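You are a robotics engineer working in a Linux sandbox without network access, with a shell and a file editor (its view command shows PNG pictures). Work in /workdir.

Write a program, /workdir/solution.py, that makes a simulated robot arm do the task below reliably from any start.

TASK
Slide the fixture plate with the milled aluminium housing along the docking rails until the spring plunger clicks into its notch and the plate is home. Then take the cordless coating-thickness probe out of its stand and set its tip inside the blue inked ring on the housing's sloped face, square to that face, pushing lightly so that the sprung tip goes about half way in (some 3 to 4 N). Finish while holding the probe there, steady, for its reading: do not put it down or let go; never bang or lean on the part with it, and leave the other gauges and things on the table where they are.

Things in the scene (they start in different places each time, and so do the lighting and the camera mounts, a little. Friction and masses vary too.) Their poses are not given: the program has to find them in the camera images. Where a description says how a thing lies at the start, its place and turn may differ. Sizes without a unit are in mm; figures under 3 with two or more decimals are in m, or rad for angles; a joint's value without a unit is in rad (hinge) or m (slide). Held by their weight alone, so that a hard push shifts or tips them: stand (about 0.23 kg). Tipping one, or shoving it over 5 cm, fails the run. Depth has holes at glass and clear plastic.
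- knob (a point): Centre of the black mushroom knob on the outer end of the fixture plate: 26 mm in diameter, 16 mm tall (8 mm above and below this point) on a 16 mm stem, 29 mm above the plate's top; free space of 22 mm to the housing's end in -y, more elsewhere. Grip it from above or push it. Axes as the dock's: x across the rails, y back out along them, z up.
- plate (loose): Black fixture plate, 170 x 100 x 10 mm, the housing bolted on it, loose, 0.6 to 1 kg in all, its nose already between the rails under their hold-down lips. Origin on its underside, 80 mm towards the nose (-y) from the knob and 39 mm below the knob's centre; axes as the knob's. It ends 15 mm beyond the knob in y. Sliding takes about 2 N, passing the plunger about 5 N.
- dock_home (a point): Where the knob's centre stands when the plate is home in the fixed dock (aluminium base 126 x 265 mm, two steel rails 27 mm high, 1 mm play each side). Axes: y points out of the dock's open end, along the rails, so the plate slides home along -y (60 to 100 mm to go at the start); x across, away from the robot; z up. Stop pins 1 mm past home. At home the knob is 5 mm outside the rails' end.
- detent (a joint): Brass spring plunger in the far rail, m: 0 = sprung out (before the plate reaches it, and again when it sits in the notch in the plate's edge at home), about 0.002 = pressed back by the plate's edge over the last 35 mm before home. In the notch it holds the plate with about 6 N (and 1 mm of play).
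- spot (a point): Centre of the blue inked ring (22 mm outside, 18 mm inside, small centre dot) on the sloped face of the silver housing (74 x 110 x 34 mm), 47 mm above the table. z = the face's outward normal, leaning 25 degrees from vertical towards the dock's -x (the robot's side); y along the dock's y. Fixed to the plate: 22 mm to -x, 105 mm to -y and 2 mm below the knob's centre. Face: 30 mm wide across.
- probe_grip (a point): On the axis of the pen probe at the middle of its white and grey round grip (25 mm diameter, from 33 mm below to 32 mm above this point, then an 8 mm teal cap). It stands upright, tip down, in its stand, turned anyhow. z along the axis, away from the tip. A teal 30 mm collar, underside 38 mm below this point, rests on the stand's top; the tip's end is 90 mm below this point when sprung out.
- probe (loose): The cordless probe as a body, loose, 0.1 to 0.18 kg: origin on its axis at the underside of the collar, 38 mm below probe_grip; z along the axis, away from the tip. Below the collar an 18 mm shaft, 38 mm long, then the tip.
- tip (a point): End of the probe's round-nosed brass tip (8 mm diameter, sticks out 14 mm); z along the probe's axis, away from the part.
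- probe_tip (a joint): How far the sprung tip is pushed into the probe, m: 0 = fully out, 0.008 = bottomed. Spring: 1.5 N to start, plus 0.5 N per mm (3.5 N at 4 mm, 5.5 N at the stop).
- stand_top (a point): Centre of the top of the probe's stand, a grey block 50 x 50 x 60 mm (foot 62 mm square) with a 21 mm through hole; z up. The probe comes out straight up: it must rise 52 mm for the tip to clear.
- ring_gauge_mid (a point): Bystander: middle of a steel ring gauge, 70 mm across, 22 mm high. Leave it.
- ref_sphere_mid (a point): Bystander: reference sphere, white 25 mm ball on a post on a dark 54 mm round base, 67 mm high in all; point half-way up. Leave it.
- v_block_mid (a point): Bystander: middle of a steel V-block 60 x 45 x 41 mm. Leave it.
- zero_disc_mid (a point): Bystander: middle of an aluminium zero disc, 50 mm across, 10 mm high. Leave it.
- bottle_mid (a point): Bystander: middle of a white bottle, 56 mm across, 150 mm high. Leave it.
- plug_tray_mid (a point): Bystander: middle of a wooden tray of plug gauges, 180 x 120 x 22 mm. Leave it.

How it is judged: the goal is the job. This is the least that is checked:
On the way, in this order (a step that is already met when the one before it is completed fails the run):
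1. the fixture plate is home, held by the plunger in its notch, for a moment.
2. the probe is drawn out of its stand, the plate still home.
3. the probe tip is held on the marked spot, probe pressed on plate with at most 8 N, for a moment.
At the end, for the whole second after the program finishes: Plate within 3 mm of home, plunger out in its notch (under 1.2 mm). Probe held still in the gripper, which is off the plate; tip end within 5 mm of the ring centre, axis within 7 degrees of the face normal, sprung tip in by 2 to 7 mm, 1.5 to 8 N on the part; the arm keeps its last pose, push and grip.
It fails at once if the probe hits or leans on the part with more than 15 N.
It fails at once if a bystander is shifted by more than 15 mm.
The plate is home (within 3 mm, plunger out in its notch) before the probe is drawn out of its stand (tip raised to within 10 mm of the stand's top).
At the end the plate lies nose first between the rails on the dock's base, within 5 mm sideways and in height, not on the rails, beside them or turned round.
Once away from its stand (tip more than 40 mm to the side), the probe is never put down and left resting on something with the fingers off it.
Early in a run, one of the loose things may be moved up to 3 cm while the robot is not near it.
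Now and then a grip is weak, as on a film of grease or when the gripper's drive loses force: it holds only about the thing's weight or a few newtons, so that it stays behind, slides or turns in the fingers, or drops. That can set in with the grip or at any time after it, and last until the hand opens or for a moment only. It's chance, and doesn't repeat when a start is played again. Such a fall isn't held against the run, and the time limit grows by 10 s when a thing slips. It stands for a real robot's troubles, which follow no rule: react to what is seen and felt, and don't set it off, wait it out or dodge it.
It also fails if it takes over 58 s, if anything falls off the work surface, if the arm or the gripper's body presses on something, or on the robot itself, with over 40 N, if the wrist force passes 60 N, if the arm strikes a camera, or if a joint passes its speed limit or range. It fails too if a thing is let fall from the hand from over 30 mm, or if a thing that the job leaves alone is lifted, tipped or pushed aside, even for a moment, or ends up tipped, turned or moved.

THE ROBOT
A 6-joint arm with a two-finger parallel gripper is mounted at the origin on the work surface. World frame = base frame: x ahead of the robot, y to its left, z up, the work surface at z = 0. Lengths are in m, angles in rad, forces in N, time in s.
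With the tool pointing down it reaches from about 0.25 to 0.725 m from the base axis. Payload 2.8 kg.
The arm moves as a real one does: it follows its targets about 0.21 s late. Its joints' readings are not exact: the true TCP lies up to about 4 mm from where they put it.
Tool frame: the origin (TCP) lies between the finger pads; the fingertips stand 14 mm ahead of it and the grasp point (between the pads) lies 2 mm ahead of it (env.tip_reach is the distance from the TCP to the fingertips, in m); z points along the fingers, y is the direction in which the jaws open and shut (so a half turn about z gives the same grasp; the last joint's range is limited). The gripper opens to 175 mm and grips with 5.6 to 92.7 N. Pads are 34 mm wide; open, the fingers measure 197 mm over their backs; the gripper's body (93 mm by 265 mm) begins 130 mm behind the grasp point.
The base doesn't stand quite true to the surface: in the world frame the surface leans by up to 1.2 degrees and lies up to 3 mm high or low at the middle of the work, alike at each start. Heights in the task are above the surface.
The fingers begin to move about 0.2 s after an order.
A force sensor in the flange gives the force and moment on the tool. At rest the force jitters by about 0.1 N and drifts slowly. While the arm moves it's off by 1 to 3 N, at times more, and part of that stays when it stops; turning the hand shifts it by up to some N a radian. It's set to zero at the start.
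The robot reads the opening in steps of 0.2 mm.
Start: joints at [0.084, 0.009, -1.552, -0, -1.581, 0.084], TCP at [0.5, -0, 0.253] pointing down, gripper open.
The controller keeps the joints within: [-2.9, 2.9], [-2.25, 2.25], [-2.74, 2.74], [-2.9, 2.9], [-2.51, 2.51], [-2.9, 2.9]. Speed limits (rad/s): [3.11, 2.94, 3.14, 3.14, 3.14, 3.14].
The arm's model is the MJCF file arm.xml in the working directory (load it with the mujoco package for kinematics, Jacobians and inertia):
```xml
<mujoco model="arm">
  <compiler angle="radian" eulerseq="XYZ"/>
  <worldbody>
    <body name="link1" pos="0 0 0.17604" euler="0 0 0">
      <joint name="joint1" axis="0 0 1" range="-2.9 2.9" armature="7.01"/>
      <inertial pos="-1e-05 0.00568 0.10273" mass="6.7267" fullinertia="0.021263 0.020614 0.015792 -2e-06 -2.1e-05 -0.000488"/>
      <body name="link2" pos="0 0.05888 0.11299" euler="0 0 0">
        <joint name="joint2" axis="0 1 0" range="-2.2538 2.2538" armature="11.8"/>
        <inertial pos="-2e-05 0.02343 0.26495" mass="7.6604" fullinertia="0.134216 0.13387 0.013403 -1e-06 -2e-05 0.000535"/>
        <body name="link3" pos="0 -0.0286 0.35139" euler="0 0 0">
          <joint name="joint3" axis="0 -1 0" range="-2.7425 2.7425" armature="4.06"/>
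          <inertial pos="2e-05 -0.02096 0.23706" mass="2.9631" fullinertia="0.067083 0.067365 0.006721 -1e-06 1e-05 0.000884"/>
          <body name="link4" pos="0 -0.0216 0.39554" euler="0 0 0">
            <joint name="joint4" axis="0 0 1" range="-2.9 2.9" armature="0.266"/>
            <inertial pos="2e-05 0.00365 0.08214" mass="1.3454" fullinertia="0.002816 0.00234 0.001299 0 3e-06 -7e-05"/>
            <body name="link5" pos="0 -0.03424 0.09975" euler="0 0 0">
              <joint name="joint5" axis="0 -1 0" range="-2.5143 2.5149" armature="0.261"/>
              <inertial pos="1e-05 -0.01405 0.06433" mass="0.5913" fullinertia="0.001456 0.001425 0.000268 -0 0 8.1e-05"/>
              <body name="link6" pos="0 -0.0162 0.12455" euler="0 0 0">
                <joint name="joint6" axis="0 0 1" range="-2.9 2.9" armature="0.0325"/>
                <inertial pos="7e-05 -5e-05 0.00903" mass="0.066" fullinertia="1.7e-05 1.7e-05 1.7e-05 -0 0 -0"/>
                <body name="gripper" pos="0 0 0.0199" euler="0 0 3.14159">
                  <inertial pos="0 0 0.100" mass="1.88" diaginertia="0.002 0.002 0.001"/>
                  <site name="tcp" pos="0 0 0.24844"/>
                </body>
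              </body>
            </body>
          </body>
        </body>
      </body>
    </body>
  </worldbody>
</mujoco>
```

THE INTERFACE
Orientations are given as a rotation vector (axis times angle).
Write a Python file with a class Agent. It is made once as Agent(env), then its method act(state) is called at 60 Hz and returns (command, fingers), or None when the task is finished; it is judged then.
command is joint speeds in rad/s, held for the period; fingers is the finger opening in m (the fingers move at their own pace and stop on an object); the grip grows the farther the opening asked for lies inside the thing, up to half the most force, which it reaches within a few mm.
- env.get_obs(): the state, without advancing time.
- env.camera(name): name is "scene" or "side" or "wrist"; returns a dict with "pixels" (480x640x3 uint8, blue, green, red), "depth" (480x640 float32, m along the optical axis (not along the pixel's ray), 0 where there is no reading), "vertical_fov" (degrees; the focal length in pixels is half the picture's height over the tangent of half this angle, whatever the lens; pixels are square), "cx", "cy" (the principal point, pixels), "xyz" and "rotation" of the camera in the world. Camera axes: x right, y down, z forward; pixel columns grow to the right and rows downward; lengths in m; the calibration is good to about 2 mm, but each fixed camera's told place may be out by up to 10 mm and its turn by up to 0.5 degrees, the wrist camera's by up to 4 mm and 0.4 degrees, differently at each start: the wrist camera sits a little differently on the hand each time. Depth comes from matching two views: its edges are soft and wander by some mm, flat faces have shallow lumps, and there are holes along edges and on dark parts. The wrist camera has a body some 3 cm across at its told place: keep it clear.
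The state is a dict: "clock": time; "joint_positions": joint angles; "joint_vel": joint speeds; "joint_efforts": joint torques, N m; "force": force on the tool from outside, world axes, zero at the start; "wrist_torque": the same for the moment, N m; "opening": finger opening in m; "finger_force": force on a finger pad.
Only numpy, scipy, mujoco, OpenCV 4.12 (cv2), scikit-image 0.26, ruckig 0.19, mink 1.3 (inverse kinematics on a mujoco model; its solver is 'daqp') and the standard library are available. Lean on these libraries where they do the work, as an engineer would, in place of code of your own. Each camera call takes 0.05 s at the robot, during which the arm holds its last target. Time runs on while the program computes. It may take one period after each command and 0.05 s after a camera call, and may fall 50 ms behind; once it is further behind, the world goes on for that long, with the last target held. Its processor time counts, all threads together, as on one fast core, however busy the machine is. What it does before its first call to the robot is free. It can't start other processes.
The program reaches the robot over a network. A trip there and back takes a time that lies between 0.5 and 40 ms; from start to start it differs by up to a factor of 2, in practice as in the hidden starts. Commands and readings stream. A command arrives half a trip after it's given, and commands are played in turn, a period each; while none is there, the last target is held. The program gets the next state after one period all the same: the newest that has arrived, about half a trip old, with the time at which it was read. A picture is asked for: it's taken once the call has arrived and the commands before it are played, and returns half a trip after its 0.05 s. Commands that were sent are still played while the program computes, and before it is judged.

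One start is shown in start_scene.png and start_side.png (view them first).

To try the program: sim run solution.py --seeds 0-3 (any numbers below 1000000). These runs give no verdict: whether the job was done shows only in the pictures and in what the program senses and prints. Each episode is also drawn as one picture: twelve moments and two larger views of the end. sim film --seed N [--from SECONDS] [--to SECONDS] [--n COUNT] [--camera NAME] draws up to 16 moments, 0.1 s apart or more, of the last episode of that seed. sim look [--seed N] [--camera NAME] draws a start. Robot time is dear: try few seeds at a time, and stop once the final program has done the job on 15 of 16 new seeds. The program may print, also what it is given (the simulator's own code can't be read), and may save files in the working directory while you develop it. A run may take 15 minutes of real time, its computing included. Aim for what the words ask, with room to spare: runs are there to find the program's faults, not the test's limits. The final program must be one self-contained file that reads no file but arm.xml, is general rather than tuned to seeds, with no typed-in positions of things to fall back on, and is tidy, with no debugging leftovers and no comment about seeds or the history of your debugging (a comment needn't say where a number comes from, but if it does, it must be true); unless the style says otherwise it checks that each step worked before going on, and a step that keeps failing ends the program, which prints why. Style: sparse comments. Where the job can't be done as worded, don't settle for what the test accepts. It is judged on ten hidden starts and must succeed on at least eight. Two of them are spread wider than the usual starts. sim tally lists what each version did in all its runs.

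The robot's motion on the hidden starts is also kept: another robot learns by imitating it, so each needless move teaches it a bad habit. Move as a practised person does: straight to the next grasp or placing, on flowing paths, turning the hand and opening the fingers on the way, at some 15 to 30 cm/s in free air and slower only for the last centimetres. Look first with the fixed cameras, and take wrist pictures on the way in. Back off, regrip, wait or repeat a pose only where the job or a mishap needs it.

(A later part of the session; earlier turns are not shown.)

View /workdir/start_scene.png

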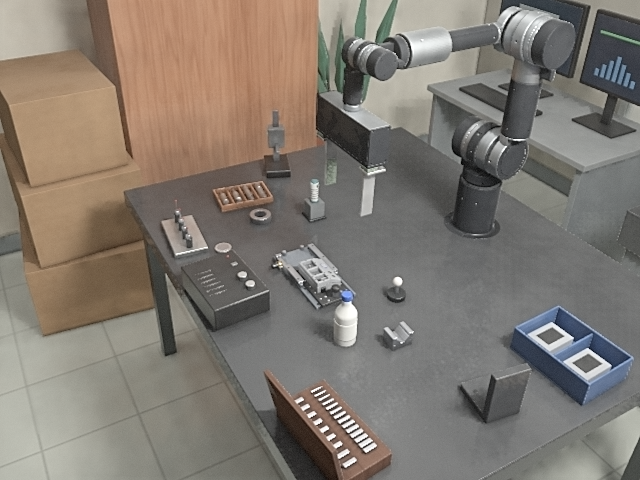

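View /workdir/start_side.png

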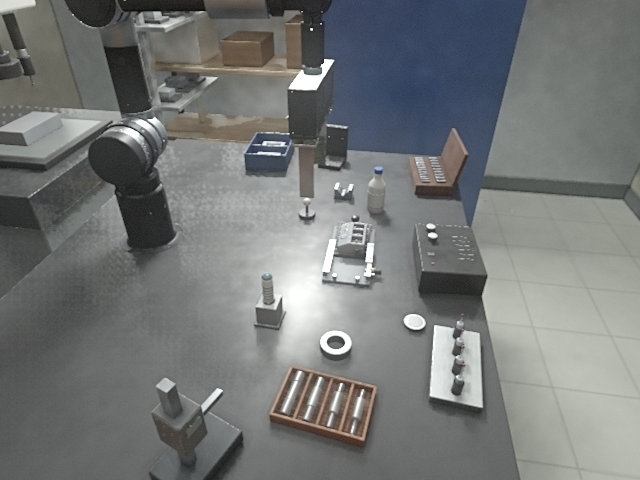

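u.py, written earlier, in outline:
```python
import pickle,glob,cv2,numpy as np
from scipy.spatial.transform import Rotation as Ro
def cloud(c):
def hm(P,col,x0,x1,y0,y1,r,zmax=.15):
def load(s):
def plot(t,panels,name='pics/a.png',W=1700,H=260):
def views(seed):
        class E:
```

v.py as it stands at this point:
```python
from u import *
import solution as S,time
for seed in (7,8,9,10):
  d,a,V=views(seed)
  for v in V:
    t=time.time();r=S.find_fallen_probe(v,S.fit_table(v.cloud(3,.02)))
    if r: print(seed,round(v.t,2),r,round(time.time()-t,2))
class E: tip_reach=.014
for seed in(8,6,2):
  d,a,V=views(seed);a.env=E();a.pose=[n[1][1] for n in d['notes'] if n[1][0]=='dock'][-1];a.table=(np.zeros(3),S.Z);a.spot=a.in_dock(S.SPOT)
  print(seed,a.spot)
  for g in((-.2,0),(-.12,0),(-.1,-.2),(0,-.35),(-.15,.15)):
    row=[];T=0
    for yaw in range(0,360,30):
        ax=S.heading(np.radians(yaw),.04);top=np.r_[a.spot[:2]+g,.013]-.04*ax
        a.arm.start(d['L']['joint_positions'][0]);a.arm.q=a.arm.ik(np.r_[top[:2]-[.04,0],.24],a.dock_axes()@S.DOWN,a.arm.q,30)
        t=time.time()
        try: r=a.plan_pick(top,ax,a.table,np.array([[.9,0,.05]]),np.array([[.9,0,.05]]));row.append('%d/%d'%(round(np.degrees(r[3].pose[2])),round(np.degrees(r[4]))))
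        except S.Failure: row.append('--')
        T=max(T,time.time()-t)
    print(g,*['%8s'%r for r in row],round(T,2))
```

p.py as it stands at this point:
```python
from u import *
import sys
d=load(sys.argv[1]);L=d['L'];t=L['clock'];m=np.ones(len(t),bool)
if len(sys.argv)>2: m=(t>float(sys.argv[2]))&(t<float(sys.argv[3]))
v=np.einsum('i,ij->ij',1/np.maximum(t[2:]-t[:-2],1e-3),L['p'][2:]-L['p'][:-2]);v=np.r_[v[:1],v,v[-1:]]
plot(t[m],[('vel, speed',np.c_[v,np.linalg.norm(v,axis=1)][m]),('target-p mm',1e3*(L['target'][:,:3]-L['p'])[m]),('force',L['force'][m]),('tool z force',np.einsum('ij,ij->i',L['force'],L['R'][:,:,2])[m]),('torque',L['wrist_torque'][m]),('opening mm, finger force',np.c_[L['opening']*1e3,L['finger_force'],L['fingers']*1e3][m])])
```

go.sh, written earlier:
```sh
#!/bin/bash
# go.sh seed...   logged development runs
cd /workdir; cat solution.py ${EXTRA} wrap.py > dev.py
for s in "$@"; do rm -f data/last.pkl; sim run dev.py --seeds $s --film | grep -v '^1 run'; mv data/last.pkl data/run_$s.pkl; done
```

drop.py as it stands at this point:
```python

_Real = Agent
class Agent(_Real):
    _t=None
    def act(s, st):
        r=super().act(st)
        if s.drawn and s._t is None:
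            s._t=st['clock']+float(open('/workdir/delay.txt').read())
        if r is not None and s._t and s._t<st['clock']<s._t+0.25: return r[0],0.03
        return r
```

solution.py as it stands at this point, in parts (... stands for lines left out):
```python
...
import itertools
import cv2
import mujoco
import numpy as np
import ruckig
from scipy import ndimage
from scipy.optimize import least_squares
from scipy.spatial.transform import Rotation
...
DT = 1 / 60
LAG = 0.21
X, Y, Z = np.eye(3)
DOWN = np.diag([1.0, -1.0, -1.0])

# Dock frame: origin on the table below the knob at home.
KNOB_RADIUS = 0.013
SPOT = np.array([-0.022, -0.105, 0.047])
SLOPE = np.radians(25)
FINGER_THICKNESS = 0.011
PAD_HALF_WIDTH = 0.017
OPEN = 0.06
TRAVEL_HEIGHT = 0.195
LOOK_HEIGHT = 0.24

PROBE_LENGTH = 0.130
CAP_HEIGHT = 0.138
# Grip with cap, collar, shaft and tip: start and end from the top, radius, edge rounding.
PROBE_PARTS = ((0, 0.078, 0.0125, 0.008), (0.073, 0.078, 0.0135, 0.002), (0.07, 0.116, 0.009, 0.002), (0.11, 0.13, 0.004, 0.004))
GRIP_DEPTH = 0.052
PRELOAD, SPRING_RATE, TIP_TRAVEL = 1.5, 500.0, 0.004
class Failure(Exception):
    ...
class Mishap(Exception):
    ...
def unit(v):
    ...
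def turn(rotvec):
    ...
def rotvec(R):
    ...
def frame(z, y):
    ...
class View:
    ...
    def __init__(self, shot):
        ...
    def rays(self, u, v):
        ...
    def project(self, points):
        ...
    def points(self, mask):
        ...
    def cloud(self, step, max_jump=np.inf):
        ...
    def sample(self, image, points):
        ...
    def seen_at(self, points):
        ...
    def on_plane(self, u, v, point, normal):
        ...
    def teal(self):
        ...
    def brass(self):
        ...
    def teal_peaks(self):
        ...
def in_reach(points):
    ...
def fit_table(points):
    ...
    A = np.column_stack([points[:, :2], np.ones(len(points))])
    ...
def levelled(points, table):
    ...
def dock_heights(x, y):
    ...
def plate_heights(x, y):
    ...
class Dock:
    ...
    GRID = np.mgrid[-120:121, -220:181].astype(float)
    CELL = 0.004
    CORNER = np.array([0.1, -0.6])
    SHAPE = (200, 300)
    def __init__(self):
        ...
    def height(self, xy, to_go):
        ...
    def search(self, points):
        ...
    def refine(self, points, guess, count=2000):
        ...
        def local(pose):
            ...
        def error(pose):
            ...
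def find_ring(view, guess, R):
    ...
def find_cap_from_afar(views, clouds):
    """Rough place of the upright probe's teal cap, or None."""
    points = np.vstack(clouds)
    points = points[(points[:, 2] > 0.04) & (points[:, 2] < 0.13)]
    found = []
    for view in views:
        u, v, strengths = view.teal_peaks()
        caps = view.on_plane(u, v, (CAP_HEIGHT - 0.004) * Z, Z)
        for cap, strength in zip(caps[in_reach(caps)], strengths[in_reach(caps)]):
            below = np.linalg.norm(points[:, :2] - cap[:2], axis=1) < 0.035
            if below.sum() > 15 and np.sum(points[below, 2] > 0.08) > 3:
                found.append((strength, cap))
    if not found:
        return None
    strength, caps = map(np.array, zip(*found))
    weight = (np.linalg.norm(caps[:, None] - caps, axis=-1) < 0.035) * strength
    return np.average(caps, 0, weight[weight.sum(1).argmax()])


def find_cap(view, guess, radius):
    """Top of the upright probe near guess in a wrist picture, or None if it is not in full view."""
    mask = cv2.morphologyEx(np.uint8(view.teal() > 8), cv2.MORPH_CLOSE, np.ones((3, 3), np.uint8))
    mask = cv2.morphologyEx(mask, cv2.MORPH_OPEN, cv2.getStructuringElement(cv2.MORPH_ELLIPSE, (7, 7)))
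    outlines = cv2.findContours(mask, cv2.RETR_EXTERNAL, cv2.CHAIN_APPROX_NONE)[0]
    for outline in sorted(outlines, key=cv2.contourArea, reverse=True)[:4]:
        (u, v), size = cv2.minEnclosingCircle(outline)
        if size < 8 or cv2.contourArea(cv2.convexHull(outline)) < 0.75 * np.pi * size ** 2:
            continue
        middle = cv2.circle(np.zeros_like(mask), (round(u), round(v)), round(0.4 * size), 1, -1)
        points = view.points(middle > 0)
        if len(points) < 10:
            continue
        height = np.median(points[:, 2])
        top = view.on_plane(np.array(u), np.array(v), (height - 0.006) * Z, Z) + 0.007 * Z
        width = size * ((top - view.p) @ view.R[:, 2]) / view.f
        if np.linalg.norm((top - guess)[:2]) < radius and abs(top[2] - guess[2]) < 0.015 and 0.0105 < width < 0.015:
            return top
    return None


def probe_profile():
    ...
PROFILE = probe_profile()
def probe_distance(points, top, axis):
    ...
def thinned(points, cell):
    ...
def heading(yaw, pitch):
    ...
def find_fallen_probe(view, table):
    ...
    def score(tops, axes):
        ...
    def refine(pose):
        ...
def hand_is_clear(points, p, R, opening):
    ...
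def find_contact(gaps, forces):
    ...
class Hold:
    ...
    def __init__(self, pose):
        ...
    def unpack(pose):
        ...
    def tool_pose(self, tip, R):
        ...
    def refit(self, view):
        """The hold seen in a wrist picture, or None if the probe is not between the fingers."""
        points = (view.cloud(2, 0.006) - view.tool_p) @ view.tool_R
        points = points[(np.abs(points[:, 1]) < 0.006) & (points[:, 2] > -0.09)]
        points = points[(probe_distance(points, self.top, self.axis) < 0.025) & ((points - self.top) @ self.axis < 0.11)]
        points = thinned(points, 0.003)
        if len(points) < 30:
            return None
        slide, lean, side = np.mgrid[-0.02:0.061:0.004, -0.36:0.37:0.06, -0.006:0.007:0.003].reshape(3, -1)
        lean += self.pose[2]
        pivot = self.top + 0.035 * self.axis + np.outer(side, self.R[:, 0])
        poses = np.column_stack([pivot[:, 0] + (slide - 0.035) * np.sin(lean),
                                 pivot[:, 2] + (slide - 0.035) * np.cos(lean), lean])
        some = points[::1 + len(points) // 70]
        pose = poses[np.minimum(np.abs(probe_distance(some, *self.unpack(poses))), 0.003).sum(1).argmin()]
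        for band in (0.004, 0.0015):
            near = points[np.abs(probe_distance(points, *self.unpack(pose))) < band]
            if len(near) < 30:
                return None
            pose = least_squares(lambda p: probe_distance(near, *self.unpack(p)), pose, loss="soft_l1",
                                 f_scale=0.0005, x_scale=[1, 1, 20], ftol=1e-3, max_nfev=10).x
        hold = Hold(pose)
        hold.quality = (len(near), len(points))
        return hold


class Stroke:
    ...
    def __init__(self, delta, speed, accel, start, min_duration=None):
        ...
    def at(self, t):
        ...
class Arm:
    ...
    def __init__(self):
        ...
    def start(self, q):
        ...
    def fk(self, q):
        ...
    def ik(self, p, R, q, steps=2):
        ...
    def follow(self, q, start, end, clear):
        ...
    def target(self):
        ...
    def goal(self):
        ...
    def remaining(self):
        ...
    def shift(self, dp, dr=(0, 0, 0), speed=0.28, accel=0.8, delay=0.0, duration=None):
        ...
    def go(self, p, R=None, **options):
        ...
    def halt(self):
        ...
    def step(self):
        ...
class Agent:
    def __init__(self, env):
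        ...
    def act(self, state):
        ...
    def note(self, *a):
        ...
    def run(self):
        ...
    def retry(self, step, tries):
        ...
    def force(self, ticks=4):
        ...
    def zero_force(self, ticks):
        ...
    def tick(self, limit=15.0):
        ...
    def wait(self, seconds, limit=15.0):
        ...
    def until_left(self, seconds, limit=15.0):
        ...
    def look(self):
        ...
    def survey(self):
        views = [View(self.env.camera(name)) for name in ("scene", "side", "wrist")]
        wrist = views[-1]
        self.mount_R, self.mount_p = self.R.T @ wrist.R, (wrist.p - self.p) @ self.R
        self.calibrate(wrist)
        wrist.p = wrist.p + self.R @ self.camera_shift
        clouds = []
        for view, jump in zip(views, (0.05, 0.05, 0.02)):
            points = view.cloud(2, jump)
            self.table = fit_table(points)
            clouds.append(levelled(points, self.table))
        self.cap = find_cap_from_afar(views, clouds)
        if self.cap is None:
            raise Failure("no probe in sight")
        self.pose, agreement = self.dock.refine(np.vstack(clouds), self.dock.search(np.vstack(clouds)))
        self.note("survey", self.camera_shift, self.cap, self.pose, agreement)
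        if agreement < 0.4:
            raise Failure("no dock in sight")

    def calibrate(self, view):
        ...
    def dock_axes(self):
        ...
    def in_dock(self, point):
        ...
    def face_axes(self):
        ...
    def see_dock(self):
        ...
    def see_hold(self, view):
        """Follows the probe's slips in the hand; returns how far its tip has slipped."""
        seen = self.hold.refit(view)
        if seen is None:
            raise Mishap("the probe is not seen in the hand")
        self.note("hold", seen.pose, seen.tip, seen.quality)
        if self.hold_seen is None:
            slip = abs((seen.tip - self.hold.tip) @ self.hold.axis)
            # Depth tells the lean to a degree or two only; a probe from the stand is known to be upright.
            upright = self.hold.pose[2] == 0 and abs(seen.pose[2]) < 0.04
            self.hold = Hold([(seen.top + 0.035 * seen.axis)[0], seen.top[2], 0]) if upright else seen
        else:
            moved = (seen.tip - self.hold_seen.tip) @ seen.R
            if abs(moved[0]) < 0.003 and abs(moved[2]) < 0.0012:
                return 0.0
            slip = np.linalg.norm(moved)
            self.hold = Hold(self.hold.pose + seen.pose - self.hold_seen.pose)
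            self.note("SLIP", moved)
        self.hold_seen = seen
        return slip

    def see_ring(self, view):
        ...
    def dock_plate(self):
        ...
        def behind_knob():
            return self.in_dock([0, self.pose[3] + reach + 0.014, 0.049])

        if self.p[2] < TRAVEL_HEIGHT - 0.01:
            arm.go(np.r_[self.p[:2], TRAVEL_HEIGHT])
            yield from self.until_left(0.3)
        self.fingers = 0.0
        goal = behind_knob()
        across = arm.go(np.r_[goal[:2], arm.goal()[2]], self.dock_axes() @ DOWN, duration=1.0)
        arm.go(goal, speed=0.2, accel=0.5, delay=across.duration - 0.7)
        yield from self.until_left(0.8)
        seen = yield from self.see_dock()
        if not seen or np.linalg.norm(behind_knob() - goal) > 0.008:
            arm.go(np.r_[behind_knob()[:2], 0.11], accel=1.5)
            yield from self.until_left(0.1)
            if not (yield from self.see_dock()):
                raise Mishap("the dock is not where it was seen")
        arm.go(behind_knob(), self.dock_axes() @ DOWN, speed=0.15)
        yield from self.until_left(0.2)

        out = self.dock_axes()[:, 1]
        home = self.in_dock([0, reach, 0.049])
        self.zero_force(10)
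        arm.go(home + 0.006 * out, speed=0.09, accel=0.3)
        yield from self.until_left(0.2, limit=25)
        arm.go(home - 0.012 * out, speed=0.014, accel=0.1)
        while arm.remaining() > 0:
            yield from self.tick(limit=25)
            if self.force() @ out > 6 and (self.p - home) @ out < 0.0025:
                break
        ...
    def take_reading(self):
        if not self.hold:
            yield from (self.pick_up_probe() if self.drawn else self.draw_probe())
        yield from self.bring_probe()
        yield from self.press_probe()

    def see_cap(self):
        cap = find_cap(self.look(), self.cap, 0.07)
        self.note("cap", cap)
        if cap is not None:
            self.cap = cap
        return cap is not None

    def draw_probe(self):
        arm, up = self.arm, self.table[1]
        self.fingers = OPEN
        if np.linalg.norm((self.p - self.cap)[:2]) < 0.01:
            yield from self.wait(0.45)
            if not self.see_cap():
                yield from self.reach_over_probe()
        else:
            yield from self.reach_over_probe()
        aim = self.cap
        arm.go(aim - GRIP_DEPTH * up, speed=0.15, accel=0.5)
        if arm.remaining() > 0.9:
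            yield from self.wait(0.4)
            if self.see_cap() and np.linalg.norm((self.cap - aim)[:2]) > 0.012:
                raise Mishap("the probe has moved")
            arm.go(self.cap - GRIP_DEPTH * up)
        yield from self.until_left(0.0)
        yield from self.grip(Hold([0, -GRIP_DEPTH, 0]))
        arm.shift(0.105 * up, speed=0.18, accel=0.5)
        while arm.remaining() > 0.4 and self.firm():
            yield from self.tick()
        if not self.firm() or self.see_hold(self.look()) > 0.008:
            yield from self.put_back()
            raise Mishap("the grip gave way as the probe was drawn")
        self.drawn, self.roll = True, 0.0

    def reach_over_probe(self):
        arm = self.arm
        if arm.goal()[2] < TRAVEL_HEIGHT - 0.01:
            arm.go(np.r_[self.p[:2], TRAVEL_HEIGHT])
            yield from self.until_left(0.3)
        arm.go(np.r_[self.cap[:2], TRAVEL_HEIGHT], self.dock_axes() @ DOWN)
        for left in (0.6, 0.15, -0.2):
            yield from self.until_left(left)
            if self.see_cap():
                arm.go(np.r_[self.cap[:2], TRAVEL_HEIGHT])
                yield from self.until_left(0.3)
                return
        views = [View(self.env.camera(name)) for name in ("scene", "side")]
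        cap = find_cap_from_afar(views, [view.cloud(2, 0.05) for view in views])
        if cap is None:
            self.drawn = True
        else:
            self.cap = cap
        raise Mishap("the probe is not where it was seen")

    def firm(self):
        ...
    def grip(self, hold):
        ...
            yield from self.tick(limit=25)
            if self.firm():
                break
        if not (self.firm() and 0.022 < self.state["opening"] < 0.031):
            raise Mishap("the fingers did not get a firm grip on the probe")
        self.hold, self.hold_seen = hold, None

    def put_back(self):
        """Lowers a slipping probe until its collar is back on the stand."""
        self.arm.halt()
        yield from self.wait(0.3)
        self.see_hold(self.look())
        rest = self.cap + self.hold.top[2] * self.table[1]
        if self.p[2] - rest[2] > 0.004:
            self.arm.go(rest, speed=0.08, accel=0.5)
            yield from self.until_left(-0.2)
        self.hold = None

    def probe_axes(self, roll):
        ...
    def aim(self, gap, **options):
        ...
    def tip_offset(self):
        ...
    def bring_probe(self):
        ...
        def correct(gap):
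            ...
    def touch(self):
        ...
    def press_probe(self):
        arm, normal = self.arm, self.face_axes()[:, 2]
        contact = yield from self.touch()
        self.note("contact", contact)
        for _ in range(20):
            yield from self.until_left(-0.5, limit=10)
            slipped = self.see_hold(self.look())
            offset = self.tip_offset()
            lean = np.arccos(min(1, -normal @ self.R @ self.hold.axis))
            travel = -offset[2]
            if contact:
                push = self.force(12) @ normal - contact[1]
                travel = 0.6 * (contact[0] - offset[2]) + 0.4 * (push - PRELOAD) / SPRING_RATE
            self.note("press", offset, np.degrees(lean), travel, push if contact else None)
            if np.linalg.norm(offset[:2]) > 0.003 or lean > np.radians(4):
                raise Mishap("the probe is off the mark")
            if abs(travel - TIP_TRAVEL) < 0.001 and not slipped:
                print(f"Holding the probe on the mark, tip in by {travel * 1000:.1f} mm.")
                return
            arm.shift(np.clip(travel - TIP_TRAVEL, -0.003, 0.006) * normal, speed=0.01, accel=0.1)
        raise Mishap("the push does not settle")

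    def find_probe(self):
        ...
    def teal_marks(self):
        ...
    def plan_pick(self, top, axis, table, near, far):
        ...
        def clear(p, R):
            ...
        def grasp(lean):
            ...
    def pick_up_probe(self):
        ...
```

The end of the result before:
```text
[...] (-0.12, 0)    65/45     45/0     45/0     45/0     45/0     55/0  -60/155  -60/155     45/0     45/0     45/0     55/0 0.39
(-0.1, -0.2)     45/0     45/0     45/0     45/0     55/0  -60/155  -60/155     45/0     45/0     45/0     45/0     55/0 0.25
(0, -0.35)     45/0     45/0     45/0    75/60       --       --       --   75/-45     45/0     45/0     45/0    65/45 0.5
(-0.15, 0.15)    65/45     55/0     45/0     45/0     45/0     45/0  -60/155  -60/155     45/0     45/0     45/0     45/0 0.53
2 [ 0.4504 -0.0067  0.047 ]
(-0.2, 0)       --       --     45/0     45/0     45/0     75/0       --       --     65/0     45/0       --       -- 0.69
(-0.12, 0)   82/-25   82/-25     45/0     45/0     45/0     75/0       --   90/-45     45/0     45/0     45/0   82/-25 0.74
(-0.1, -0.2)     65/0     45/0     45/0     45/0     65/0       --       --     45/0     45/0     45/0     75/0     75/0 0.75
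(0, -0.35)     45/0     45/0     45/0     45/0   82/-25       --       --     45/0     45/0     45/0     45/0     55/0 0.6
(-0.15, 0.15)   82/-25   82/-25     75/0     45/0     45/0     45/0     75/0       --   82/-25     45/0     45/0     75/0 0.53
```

```bash
cd /workdir; echo 1.9 > delay.txt; EXTRA=drop.py ./go.sh 8 | cut -c1-200 | grep -v " dock \| hold \| ring "; ./go.sh 11 12 13 14 15 16 | cut -c1-160 | grep -v " hold \| ring \|printed\|drawn,"
```

```text
seed 8: ran (24.55 s, 0.22 s of it while the program computed)
  peaks (forces smoothed over 0.04 s; joint_speed as a share of its limit): {'wrist_N': 12.67, 'joint_speed': 0.5}
  printed:
    0.00 survey [0.0003 0.0019 0.    ] [ 0.4201 -0.2336  0.134 ] [0.5691 0.0431 0.143  0.0782] 0.8283
    4.31 stop -0.0007 -0.0045
    6.21 cap None
    6.71 cap [ 0.4223 -0.2262  0.1429]
    7.22 cap [ 0.4229 -0.2256  0.1426]
    11.33 SLIP [-0.0072  0.      0.0152]
    11.33 contact None
    At 11.6 s: the probe left the fingers.
    13.33 fallen (array([ 0.3062, -0.1057,  0.0153]), array([0.9844, 0.1731, 0.0322]))
    13.70 fallen (array([ 0.3066, -0.1043,  0.0145]), array([0.9877, 0.1499, 0.0444]))
    13.70 plan [ 0.3461 -0.0982  0.0256] [ 0.3003  0.0308 -0.9534] 0.05 [-0.0414 -0.0015  1.309 ] 0.4363
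    15.56 fallen (array([ 0.3063, -0.1061,  0.0155]), array([0.9831, 0.1786, 0.0393]))
    22.35 contact (np.float64(-0.0007083538842275504), np.float64(0.08031079307748745))
    23.20 press [ 0.0006  0.0002 -0.0047] 0.0615 0.0041 3.5723
    Holding the probe on the mark, tip in by 4.1 mm.
seed 8 drawn, picture: /workdir/pics/film_28_8.png
seed 11: ran (15.25 s, 0.18 s of it while the program computed)
  peaks (forces smoothed over 0.04 s; joint_speed as a share of its limit): {'wrist_N': 11.34, 'joint_speed': 0.26}
    0.00 survey [ 0.0022 -0.0005  0.    ] [0.3393 0.248  0.134 ] [ 0.5173  0.1758 -0.2369  0.0966] 0.7891
    2.12 dock [ 0.5168  0.1775 -0.2354  0.0979] 0.8732 (array([-0.    , -0.    , -0.0003]), array([-0.0082,  0.012 ,  0.9999]))
    4.96 stop 0.0007 -0.0031
    5.74 dock [ 0.5173  0.179  -0.2369 -0.0005] 0.858 (array([-0.    , -0.    , -0.0013]), array([-0.0085,  0.0124,  0.9999]))
    6.33 cap None
    6.83 cap [0.343  0.2508 0.1374]
    7.29 cap [0.3455 0.2505 0.1374]
    13.03 contact (np.float64(-0.0023935707899530737), np.float64(-0.5091125344594657))
    13.90 press [ 0.0007  0.0004 -0.0062] 0.074 0.0037 3.2425
    Holding the probe on the mark, tip in by 3.7 mm.
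seed 12: ran (16.11 s, 0.24 s of it while the program computed)
  peaks (forces smoothed over 0.04 s; joint_speed as a share of its limit): {'wrist_N': 8.65, 'joint_speed': 0.28}
    0.00 survey [-0.0019  0.0014  0.    ] [ 0.3804 -0.2812  0.134 ] [ 0.6097  0.1103 -0.1601  0.0684] 0.8125
    1.93 dock [ 0.6089  0.1106 -0.1577  0.0703] 0.8693 (array([-0.    , -0.    , -0.0002]), array([-0.0107,  0.0045,  0.9999]))
    4.53 stop -0.0006 -0.0042
    5.30 dock [ 0.6082  0.1103 -0.157   0.0005] 0.8457 (array([-0.    , -0.    , -0.0002]), array([-0.0104,  0.0047,  0.9999]))
    6.95 cap [ 0.3919 -0.2881  0.145 ]
    7.70 cap [ 0.3914 -0.2888  0.145 ]
    13.93 contact (np.float64(-0.0019328674356471332), np.float64(0.5722909473649269))
    14.76 press [ 0.0009  0.0002 -0.0057] 0.0752 0.0038 3.3473
    Holding the probe on the mark, tip in by 3.8 mm.
seed 13: ran (16.19 s, 0.3 s of it while the program computed)
  peaks (forces smoothed over 0.04 s; joint_speed as a share of its limit): {'wrist_N': 10.17, 'joint_speed': 0.28}
    0.00 survey [-0.0004 -0.0013  0.    ] [ 0.4551 -0.3151  0.134 ] [ 0.5799  0.0954 -0.1168  0.097 ] 0.7981
    2.01 dock [ 0.5788  0.0938 -0.1148  0.1004] 0.8625 (array([-0.    , -0.    , -0.0044]), array([-0.0142,  0.0113,  0.9998]))
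    4.81 stop 0.0019 -0.0024
    5.59 dock [ 0.5789  0.0955 -0.1233  0.0005] 0.8619 (array([-0.    , -0.    , -0.0043]), array([-0.0139,  0.0115,  0.9998]))
    7.16 cap [ 0.4646 -0.3216  0.1438]
    7.91 cap [ 0.4638 -0.3215  0.143 ]
    14.01 contact (np.float64(-0.0008911149871159003), np.float64(0.12795771791277027))
    14.84 press [ 0.0009  0.0001 -0.0047] 0.0773 0.0031 2.5427
    Holding the probe on the mark, tip in by 3.1 mm.
seed 14: ran (14.55 s, 0.27 s of it while the program computed)
  peaks (forces smoothed over 0.04 s; joint_speed as a share of its limit): {'wrist_N': 12.17, 'joint_speed': 0.43}
    0.00 survey [0.0012 0.     0.    ] [ 0.5396 -0.2719  0.134 ] [ 0.5004 -0.0169  0.1776  0.0829] 0.8292
    1.57 dock [ 0.5005 -0.0171  0.1825  0.0835] 0.8572 (array([-0.   , -0.   , -0.004]), array([-0.0118,  0.0055,  0.9999]))
    4.28 stop -0.0001 -0.0035
    5.06 dock [ 0.5002 -0.0164  0.1762 -0.0001] 0.8384 (array([-0.    , -0.    , -0.0035]), array([-0.0108,  0.0062,  0.9999]))
    6.01 cap [ 0.5393 -0.2783  0.1424]
    6.76 cap [ 0.5388 -0.2777  0.1425]
    12.37 contact (np.float64(-0.0013422242963507525), np.float64(-0.1162046365490226))
    13.20 press [ 0.0008 -0.0003 -0.0051] 0.0722 0.004 3.662
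    Holding the probe on the mark, tip in by 4.0 mm.
seed 15: ran (16.14 s, 0.31 s of it while the program computed)
  peaks (forces smoothed over 0.04 s; joint_speed as a share of its limit): {'wrist_N': 11.06, 'joint_speed': 0.32}
    0.00 survey [-0.0007  0.0046  0.    ] [ 0.5187 -0.1933  0.134 ] [ 0.6123  0.1993 -0.2188  0.0665] 0.7611
    2.32 dock [ 0.6118  0.1993 -0.2285  0.0666] 0.85 (array([-0.    , -0.    , -0.0015]), array([-0.0056,  0.0031,  1.    ]))
    4.87 stop -0.0002 -0.004
    5.65 dock [ 0.6129  0.2003 -0.2322 -0.001 ] 0.8465 (array([-0.    , -0.    , -0.0006]), array([-0.0054,  0.0034,  1.    ]))
    7.12 cap [ 0.5166 -0.204   0.1425]
    7.87 cap [ 0.5189 -0.1999  0.1432]
    13.96 contact (np.float64(-0.0010171549191429151), np.float64(0.12590017538948134))
    14.79 press [ 0.0008  0.0004 -0.0048] 0.076 0.0037 3.2761
    Holding the probe on the mark, tip in by 3.7 mm.
seed 16: ran (15.29 s, 0.24 s of it while the program computed)
  peaks (forces smoothed over 0.04 s; joint_speed as a share of its limit): {'wrist_N': 10.06, 'joint_speed': 0.34}
    0.00 survey [0.0019 0.0013 0.    ] [ 0.4212 -0.1687  0.134 ] [ 0.5098  0.1723 -0.0823  0.0598] 0.7718
    2.03 dock [ 0.5093  0.1723 -0.0761  0.062 ] 0.8507 (array([-0.    , -0.    , -0.0001]), array([-0.0089,  0.0085,  0.9999]))
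    4.48 stop 0.0006 -0.0033
    5.27 dock [ 0.5095  0.1736 -0.0781  0.0001] 0.8538 (array([0., 0., 0.]), array([-0.0086,  0.009 ,  0.9999]))
    6.55 cap [ 0.4244 -0.1606  0.1433]
    7.30 cap [ 0.424  -0.161   0.1427]
    13.11 contact (np.float64(-0.0011919069955764333), np.float64(0.5708312158758225))
    13.94 press [ 0.0008  0.0003 -0.005 ] 0.0768 0.0038 3.4301
    Holding the probe on the mark, tip in by 3.8 mm.
```

```bash
cd /workdir; cat > v.py <<'E'
from u import *
import solution as S
for seed in range(17):
    d,a,V=views(seed)
    vs=[S.View(s[2]) for s in d['shots'][:3]];cl=[S.levelled(v.cloud(2,.05),S.fit_table(v.cloud(2,.05))) for v in vs]
    cap=[n[1][1] for n in d['notes'] if n[1][0]=='cap' and n[1][1] is not None][-1]
    P=np.vstack(cl);P=P[(P[:,2]>.04)&(P[:,2]<.13)];true=[];false=[]
    for k,v in enumerate(vs):
        u,w,st=v.teal_peaks();C=v.on_plane(u,w,.134*S.Z,S.Z)
        for c,s in zip(C,st):
            if not S.in_reach(c): continue
            b=np.linalg.norm(P[:,:2]-c[:2],axis=1)<.035;n=(int(b.sum()),int((P[b,2]>.08).sum()))
            if np.linalg.norm((c-cap)[:2])<.04: true.append((k,round(s),n))
            elif n[0]>15 and n[1]>3: false.append((k,round(s),c[:2].round(2).tolist()))
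    v=[v for v in V if S.find_cap(v,cap,.05) is not None][-1];T=v.teal()
    g=v.sample(T,cap-np.linspace(.015,.06,20)[:,None]*S.Z+.0125*v.tool_R[:,0]);c=v.sample(T,cap-.004*S.Z+np.random.uniform(-.007,.007,(50,3))*[1,1,0])
    print(seed,true,'FALSE',false,'| wrist cap',np.percentile(c,[10,50]),'grip',np.median(g),'all',np.median(T))
E
python3 v.py; python3 p.py 15
```

View /workdir/pics/a.png

```text
0 [(0, 32, (91, 9)), (1, 9, (91, 9))] FALSE [] | wrist cap [18.95 22.5 ] grip -1.5 all 0.0
1 [(0, 21, (369, 40)), (1, 31, (297, 40))] FALSE [] | wrist cap [36.9 41. ] grip -2.25 all -0.5
2 [(0, 14, (766, 272)), (1, 21, (1076, 308)), (2, 49, (1095, 308)), (2, 49, (1062, 308))] FALSE [] | wrist cap [37.   42.75] grip -1.5 all -0.5
3 [(0, 12, (702, 62)), (1, 24, (658, 63))] FALSE [] | wrist cap [37.3 42. ] grip -3.5 all 0.0
4 [(0, 13, (158, 31)), (1, 19, (226, 31))] FALSE [] | wrist cap [35.15 38.25] grip -2.0 all -0.5
5 [(0, 23, (590, 233)), (1, 26, (801, 251)), (2, 52, (864, 251)), (2, 48, (869, 251))] FALSE [] | wrist cap [38.85 43.  ] grip -3.5 all -0.5
6 [(0, 13, (155, 29)), (1, 21, (152, 28))] FALSE [] | wrist cap [34.15 39.5 ] grip -3.0 all -1.5
7 [(0, 19, (241, 35)), (1, 25, (286, 35))] FALSE [] | wrist cap [37.95 42.5 ] grip 0.25 all 1.5
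8 [(0, 20, (296, 35)), (1, 17, (282, 35))] FALSE [] | wrist cap [37.  41.5] grip 2.0 all 1.0
9 [(0, 30, (389, 165)), (2, 46, (520, 167))] FALSE [] | wrist cap [36.9  41.75] grip -4.0 all 0.0
10 [(0, 20, (648, 146)), (1, 10, (593, 146)), (2, 48, (650, 147)), (2, 46, (673, 147)), (2, 17, (482, 122)), (2, 13, (523, 137))] FALSE [] | wrist cap [31.2 38.5] grip -3.0 all -3.0
11 [(0, 27, (108, 15)), (1, 14, (90, 15))] FALSE [] | wrist cap [31.   38.25] grip 1.5 all 0.5
12 [(1, 25, (204, 32))] FALSE [] | wrist cap [40.   46.25] grip -1.5 all 0.5
13 [(0, 21, (561, 29)), (1, 26, (542, 29))] FALSE [] | wrist cap [32.95 36.5 ] grip 0.0 all -0.5
14 [(0, 16, (750, 221)), (1, 23, (826, 223))] FALSE [] | wrist cap [34.95 39.25] grip -1.25 all -0.5
15 [(0, 23, (738, 186)), (1, 24, (847, 187)), (2, 48, (813, 187)), (2, 44, (827, 187)), (2, 44, (818, 187))] FALSE [(2, 20, [0.53, -0.15])] | wrist cap [29.95 34.5 ] grip 0.5 all 1.0
16 [(0, 23, (132, 1)), (1, 21, (184, 21))] FALSE [] | wrist cap [38.45 43.  ] grip 4.5 all 1.5
```

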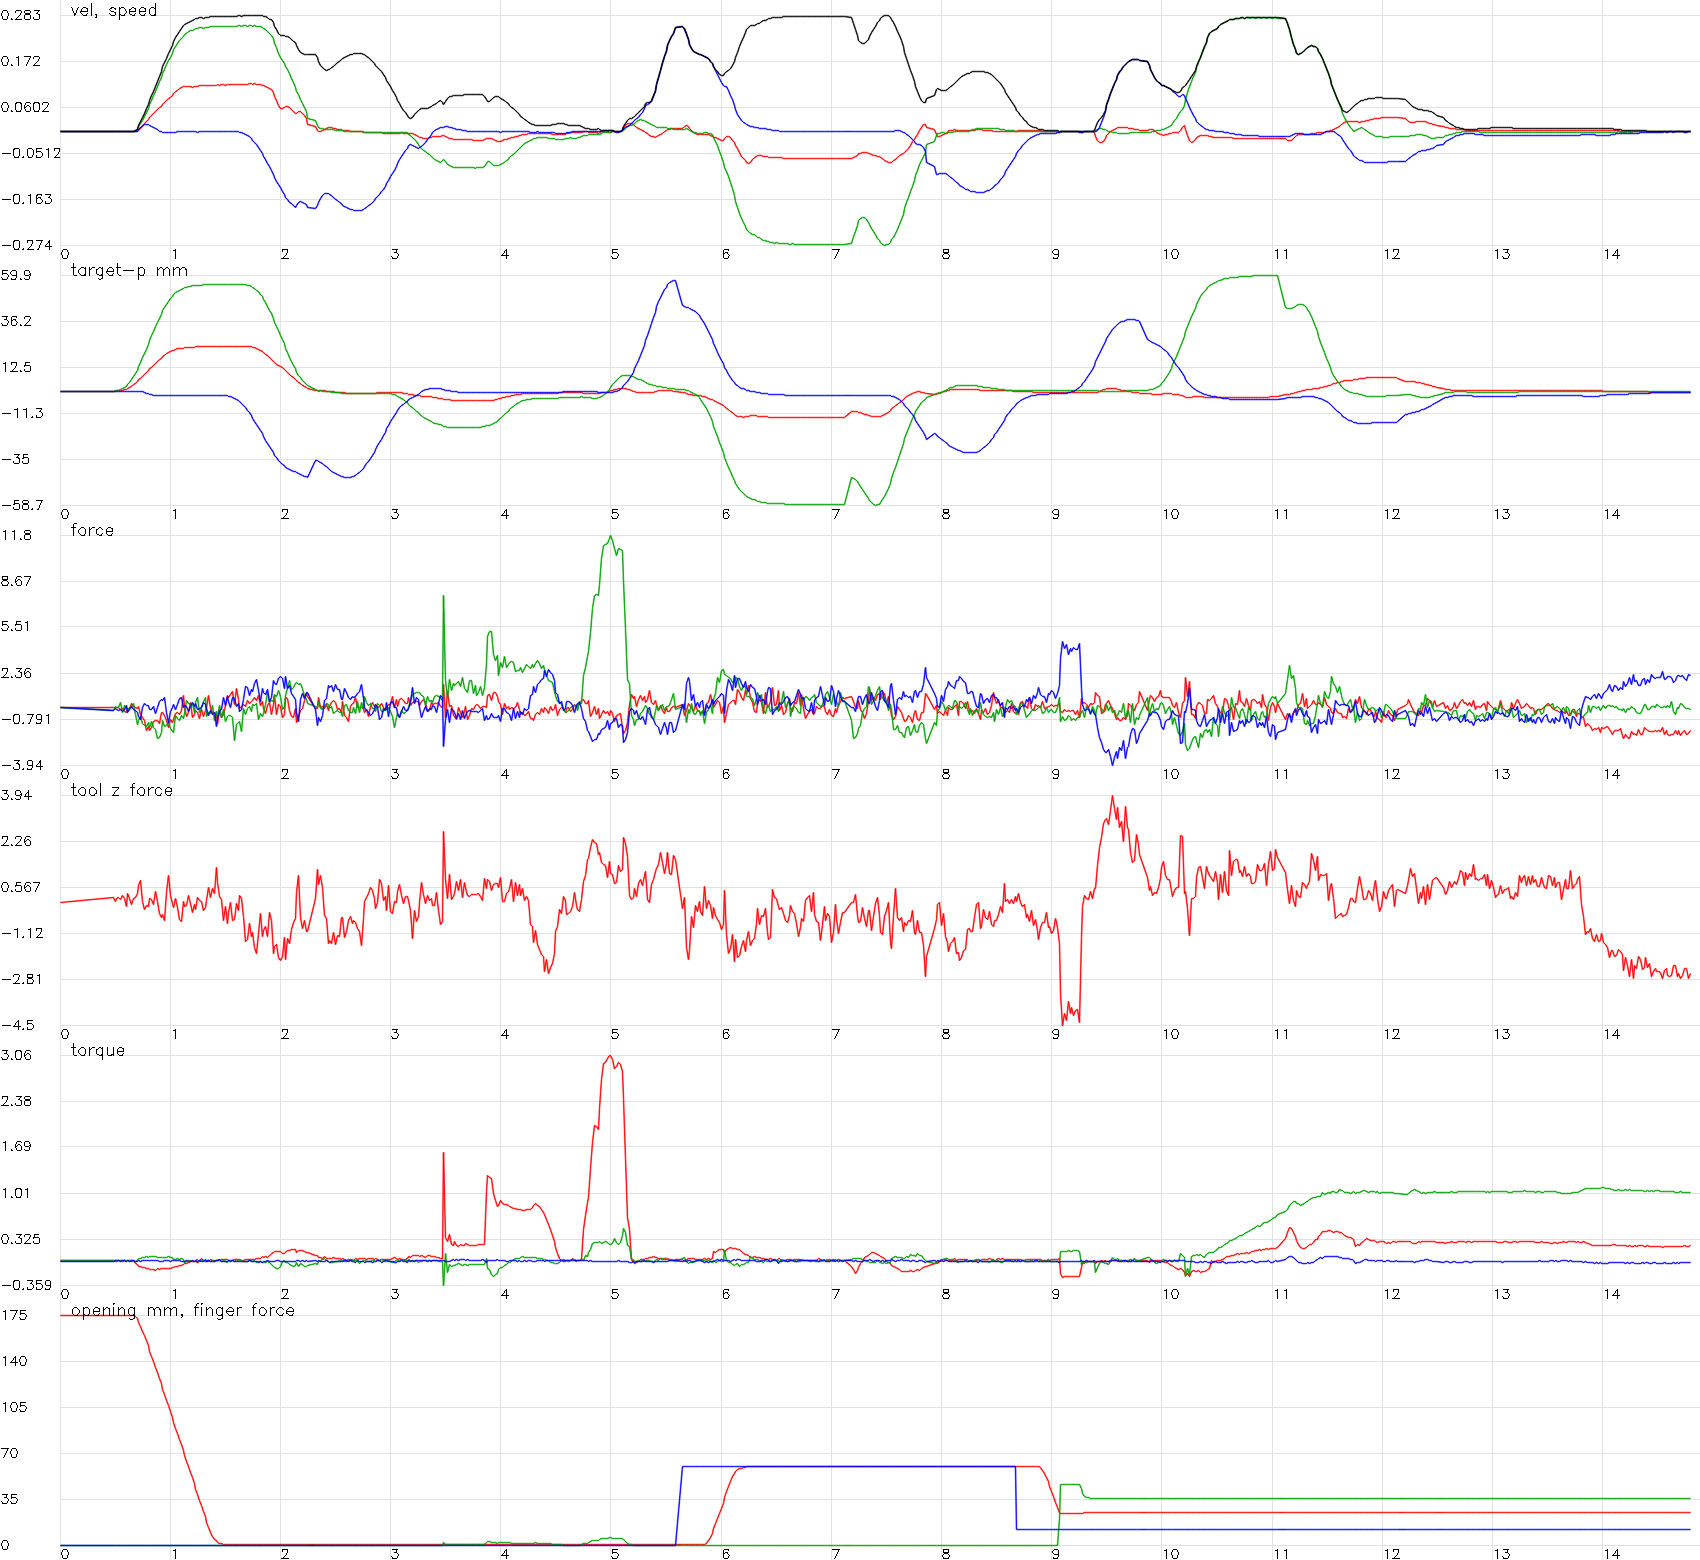

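```bash
cd /workdir; cat > v.py <<'E'
from u import *
for seed in range(17):
    L=load(seed)['L'];m=(L['fingers']==.012)|(L['fingers']==.015);t=L['clock'][m];f=L['finger_force'][m];o=L['opening'][m]
    out=[];last=0
    for a,b,c in zip(t,f,o):
        if abs(b-last)>2: out.append('%.2f:%.0f(%.1f)'%(a,b,c*1e3));last=b
    print(seed,*out[:16])
E
python3 v.py
```

```text
0 9.90:46(24.4)
1 9.62:18(24.7) 9.64:46(24.2)
2 9.34:18(24.7) 9.36:46(24.2)
3 8.20:19(24.7) 8.22:46(24.2)
4 9.19:18(24.7) 9.21:46(24.2)
5 9.18:18(24.7) 9.19:46(24.2) 12.60:26(24.4) 12.62:15(24.7) 12.63:11(24.7) 12.67:9(24.7) 12.70:46(24.2)
6 9.44:19(24.7) 9.46:46(24.2)
7 10.10:18(24.7) 10.12:46(24.2) 11.87:0(25.1) 18.56:47(24.4)
8 8.43:18(24.7) 8.44:46(24.2) 11.28:0(25.1) 17.24:2(26.6) 17.26:45(24.4)
9 8.45:19(24.7) 8.47:46(24.2) 9.72:0(25.1) 16.24:47(23.9)
10 8.22:18(24.7) 8.24:46(24.2) 12.08:0(25.1) 18.10:47(24.4)
11 8.53:18(24.7) 8.54:46(24.2) 8.89:37(24.2) 8.91:28(24.4) 8.93:24(24.4) 8.96:22(24.4)
12 8.88:20(24.4) 8.90:46(24.2)
13 9.10:18(24.7) 9.12:46(24.2)
14 7.96:20(24.4) 7.97:46(24.2)
15 9.07:20(24.4) 9.08:46(24.2) 9.27:43(24.2) 9.28:39(24.2) 9.32:36(24.4)
16 8.48:19(24.7) 8.50:46(24.2)
```

```bash
cd /workdir; python3 - <<'E'
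s=open('solution.py').read()
def rep(a,b,new):
    global s
    i=s.index(a);j=s.index(b,i) if b else len(s)
    s=s[:i]+new+s[j:]
def sub(a,b):
    global s
    assert a in s,a
    s=s.replace(a,b)
sub("view.teal() > 8","view.teal() > 13")
sub("if below.sum() > 15 and np.sum(points[below, 2] > 0.08) > 3:","if below.sum() > 15:")
sub('''        if self.cap is None:
            raise Failure("no probe in sight")
''','')
sub('''        arm, up = self.arm, self.table[1]
        self.fingers = OPEN
''','''        arm, up = self.arm, self.table[1]
        self.fingers = OPEN
        if self.cap is None and not self.see_cap_from_afar():
            raise Failure("no probe in sight")
''')
rep('''        views = [View(self.env.camera(name)) for name in ("scene", "side")]
        cap = find_cap_from''','    def put_back','''        self.drawn = not self.see_cap_from_afar()
        raise Mishap("the probe is not where it was seen")

    def firm(self):
        return self.state["finger_force"] > 0.9 * GRIP_FORCE

    def grip(self, hold):
        self.fingers = 0.012
        for _ in range(45):
            yield from self.tick(limit=25)
            if self.firm():
                break
        if not (self.firm() and 0.022 < self.state["opening"] < 0.031):
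            raise Mishap("the fingers did not get a firm grip on the probe")
        self.hold, self.hold_seen = hold, None

''')
sub('''    def draw_probe(self):''','''    def see_cap_from_afar(self):
        views = [View(self.env.camera(name)) for name in ("scene", "side")]
        cap = find_cap_from_afar(views, [view.cloud(2, 0.05) for view in views])
        if cap is not None:
            self.cap = cap
        return cap is not None

    def draw_probe(self):''')
sub("        self.drawn, self.roll = True, 0.0\n","")
sub("        yield from self.grip(Hold([0, -GRIP_DEPTH, 0]))\n","        yield from self.grip(Hold([0, -GRIP_DEPTH, 0]))\n        self.roll = 0.0\n")
sub("        yield from self.bring_probe()\n","        self.drawn = True\n        yield from self.bring_probe()\n")
sub("OPEN = 0.06\n","GRIP_FORCE = 92.7 / 2\nOPEN = 0.06\n")
sub('''            if self.force() @ out > 6 and (self.p - home) @ out < 0.0025:
''','''            if self.force() @ out > (6 if (self.p - home) @ out < 0.003 else 14):
''')
sub("0.6 * (contact[0] - offset[2]) + 0.4 * (push","0.7 * (contact[0] - offset[2]) + 0.3 * (push")
sub("        hold = Hold(pose)\n        hold.quality = (len(near), len(points))\n        return hold\n",
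"        # Soft depth edges make the domed cap look a millimetre lower than it is.\n        return Hold(pose - 0.001 * np.array([np.sin(pose[2]), np.cos(pose[2]), 0]))\n")
sub(", seen.quality","")
sub("lean = np.arccos(min(1, -normal @ self.R @ self.hold.axis))","lean = np.arccos(min(1, -normal @ self.R @ self.hold.axis))")
open('solution.py','w').write(s)
E
cat > weak.py <<'E'

_Real = Agent
class Agent(_Real):
    _t=None; _done=False
    def survey(s):
        super().survey()
        k=eval(open('/workdir/delay.txt').read()); s._k=k
        s.cap=s.cap+np.r_[k[1],k[2],0]; s.pose[3]+=k[3]
    def act(s, st):
        if s.hold and s._t is None: s._t=st['clock']+s._k[0]
        if s._t and st['opening']>.04: s._done=True
        if s._t and st['clock']>s._t and not s._done: st=dict(st,finger_force=st['finger_force']*.6)
        return super().act(st)
E
echo "(0.25,-.01,.035,.03)" > delay.txt; EXTRA=weak.py ./go.sh 17 | cut -c1-160 | grep -v " ring \|printed"
echo "(0.6,-.035,-.025,-.03)" > delay.txt; EXTRA=weak.py ./go.sh 18 | cut -c1-160 | grep -v " ring \|printed"
cat > loose.py <<'E'

_Real = Agent
class Agent(_Real):
    _t=None; _f=.0246
    def act(s, st):
        r=super().act(st)
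        if r is not None and s.drawn and s.hold and s.tip_offset()[2]<.006 and s._t is None: s._t=st['clock']
        if r is not None and s._t and s.hold and s.hold.pose[2]<.5: return r[0],0.02497
        return r
E
EXTRA=loose.py ./go.sh 19 | cut -c1-160 | grep -v " ring \|printed\| dock "; python3 -c "
from u import *
L=load(19)['L'];print(L['finger_force'][-200::8])"
```

```text
seed 17: ran (17.98 s, 0.23 s of it while the program computed)
  peaks (forces smoothed over 0.04 s; joint_speed as a share of its limit): {'wrist_N': 11.74, 'joint_speed': 0.24}
    0.00 survey [-0.0025  0.0013  0.    ] [0.4938 0.1257 0.134 ] [ 0.6426  0.0835 -0.0663  0.0755] 0.7963
    2.02 dock [ 0.6407  0.0851 -0.0693  0.0762] 0.8367 (array([-0.    , -0.    , -0.0024]), array([-0.011 ,  0.0107,  0.9999]))
    2.77 dock [ 0.6407  0.0865 -0.0681  0.0754] 0.8373 (array([-0.    , -0.    , -0.0017]), array([-0.0103,  0.0108,  0.9999]))
    5.47 stop -0.0018 -0.0052
    6.25 dock [ 0.6405  0.0855 -0.0673 -0.0001] 0.8356 (array([-0.    , -0.    , -0.0022]), array([-0.0107,  0.0113,  0.9999]))
    6.75 cap None
    7.25 cap [0.4857 0.1359 0.1407]
    7.95 cap [0.4859 0.1358 0.1409]
    9.77 hold [-0.0014 -0.0508  0.0133] [ 0.0003 -0.      0.0792]
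    At 10.5 s: the grip gave way as the probe was drawn.
    10.94 cap [0.4852 0.1355 0.1412]
    12.34 hold [-0.001  -0.0517  0.0244] [ 0.0022 -0.      0.0783]
    13.04 hold [-0.0006 -0.052   0.0088] [ 0.0006 -0.      0.078 ]
    14.13 hold [-0.0008 -0.0519  0.0198] [ 0.0017 -0.      0.0781]
    14.48 hold [-0.0008 -0.0519  0.0205] [ 0.0019 -0.      0.0781]
    15.78 contact (np.float64(0.0003239235377104116), np.float64(-0.5821163664008668))
    16.63 hold [-0.0015 -0.0519  0.0304] [ 0.0025 -0.      0.078 ]
    16.63 press [ 0.0008  0.     -0.0035] 0.071 0.0042 3.9808
    Holding the probe on the mark, tip in by 4.2 mm.
seed 17 drawn, picture: /workdir/pics/film_35_17.png
seed 18: ran (18.88 s, 0.24 s of it while the program computed)
  peaks (forces smoothed over 0.04 s; joint_speed as a share of its limit): {'wrist_N': 12.9, 'joint_speed': 0.47}
    0.00 survey [0.0013 0.0002 0.    ] [ 0.4958 -0.2596  0.134 ] [ 0.5057 -0.0383 -0.2138  0.0833] 0.8393
    1.52 dock [ 0.5061 -0.0373 -0.2113  0.0819] 0.8809 (array([0.    , 0.    , 0.0018]), array([-0.0105,  0.0089,  0.9999]))
    2.27 dock [ 0.5058 -0.0367 -0.2121  0.0823] 0.8592 (array([0.    , 0.    , 0.0013]), array([-0.0105,  0.0086,  0.9999]))
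    5.03 stop -0.0024 -0.0056
    5.80 dock [ 0.5051 -0.0385 -0.2096  0.001 ] 0.8578 (array([0.    , 0.    , 0.0012]), array([-0.0102,  0.0092,  0.9999]))
    6.73 cap [ 0.4906 -0.2979  0.1469]
    7.48 cap [ 0.4917 -0.2974  0.1462]
    9.61 hold [-0.0004 -0.0497 -0.0082] [-0.0015 -0.      0.0803]
    At 11.0 s: the grip gave way as the probe was drawn.
    11.44 cap [ 0.4914 -0.2977  0.1457]
    12.93 hold [ 0.     -0.0511 -0.0011] [-0.0001  0.      0.0789]
    13.76 hold [-0.0002 -0.0508 -0.0032] [-0.0006 -0.      0.0792]
    14.84 hold [ 0.     -0.051  -0.0047] [-0.0006  0.      0.079 ]
    15.20 hold [-0.0003 -0.0509  0.0031] [ 0.0001 -0.      0.0791]
    16.70 contact (np.float64(-0.0013489324946585426), np.float64(-0.49367747116505994))
    17.53 hold [ 0.0004 -0.0513 -0.0218] [-0.0025  0.      0.0787]
    17.53 press [ 0.0009 -0.0001 -0.0051] 0.0803 0.0038 3.4522
    Holding the probe on the mark, tip in by 3.8 mm.
seed 18 drawn, picture: /workdir/pics/film_36_18.png
seed 19: ran (16.15 s, 0.28 s of it while the program computed)
  peaks (forces smoothed over 0.04 s; joint_speed as a share of its limit): {'wrist_N': 8.45, 'joint_speed': 0.2}
    0.00 survey [0.     0.0029 0.    ] [0.4268 0.2717 0.134 ] [ 0.6026  0.0929 -0.2157  0.0894] 0.8125
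    4.78 stop 0.0005 -0.0033
    6.31 cap None
    6.82 cap [0.4226 0.2732 0.1379]
    7.28 cap [0.4245 0.272  0.1382]
    9.25 hold [-0.0009 -0.0503 -0.0049] [-0.0015 -0.      0.0797]
    10.34 hold [-0.0011 -0.0504  0.0062] [-0.0003 -0.      0.0796]
    11.43 hold [-0.001  -0.0502 -0.0056] [-0.0017 -0.      0.0798]
    11.78 hold [-0.0008 -0.0504 -0.0081] [-0.0019 -0.      0.0796]
    12.82 contact (np.float64(0.00264505155164948), np.float64(-0.18122143722254108))
    At 13.7 s: the probe is not seen in the hand.
    At 14.4 s: the probe is not seen in the hand.
    At 14.4 s: the probe is not seen in the hand.
    At 14.5 s: the probe is not seen in the hand.
    At 14.6 s: the probe is not seen in the hand.
    At 14.7 s: the probe is not seen in the hand.
    At 14.7 s: the probe is not seen in the hand.
    At 14.8 s: the probe is not seen in the hand.
    Giving up: the probe is not seen in the hand (8 tries).
seed 19 drawn, picture: /workdir/pics/film_37_19.png
[46.3501 46.35   46.3498 46.3485 46.3496 46.3491 46.3494 46.3485 46.3493 46.3495 46.3493  4.9257  0.3127  0.3244  0.      0.      0.      0.      0.      0.      0.      0.      0.      0.
  0.    ]
```

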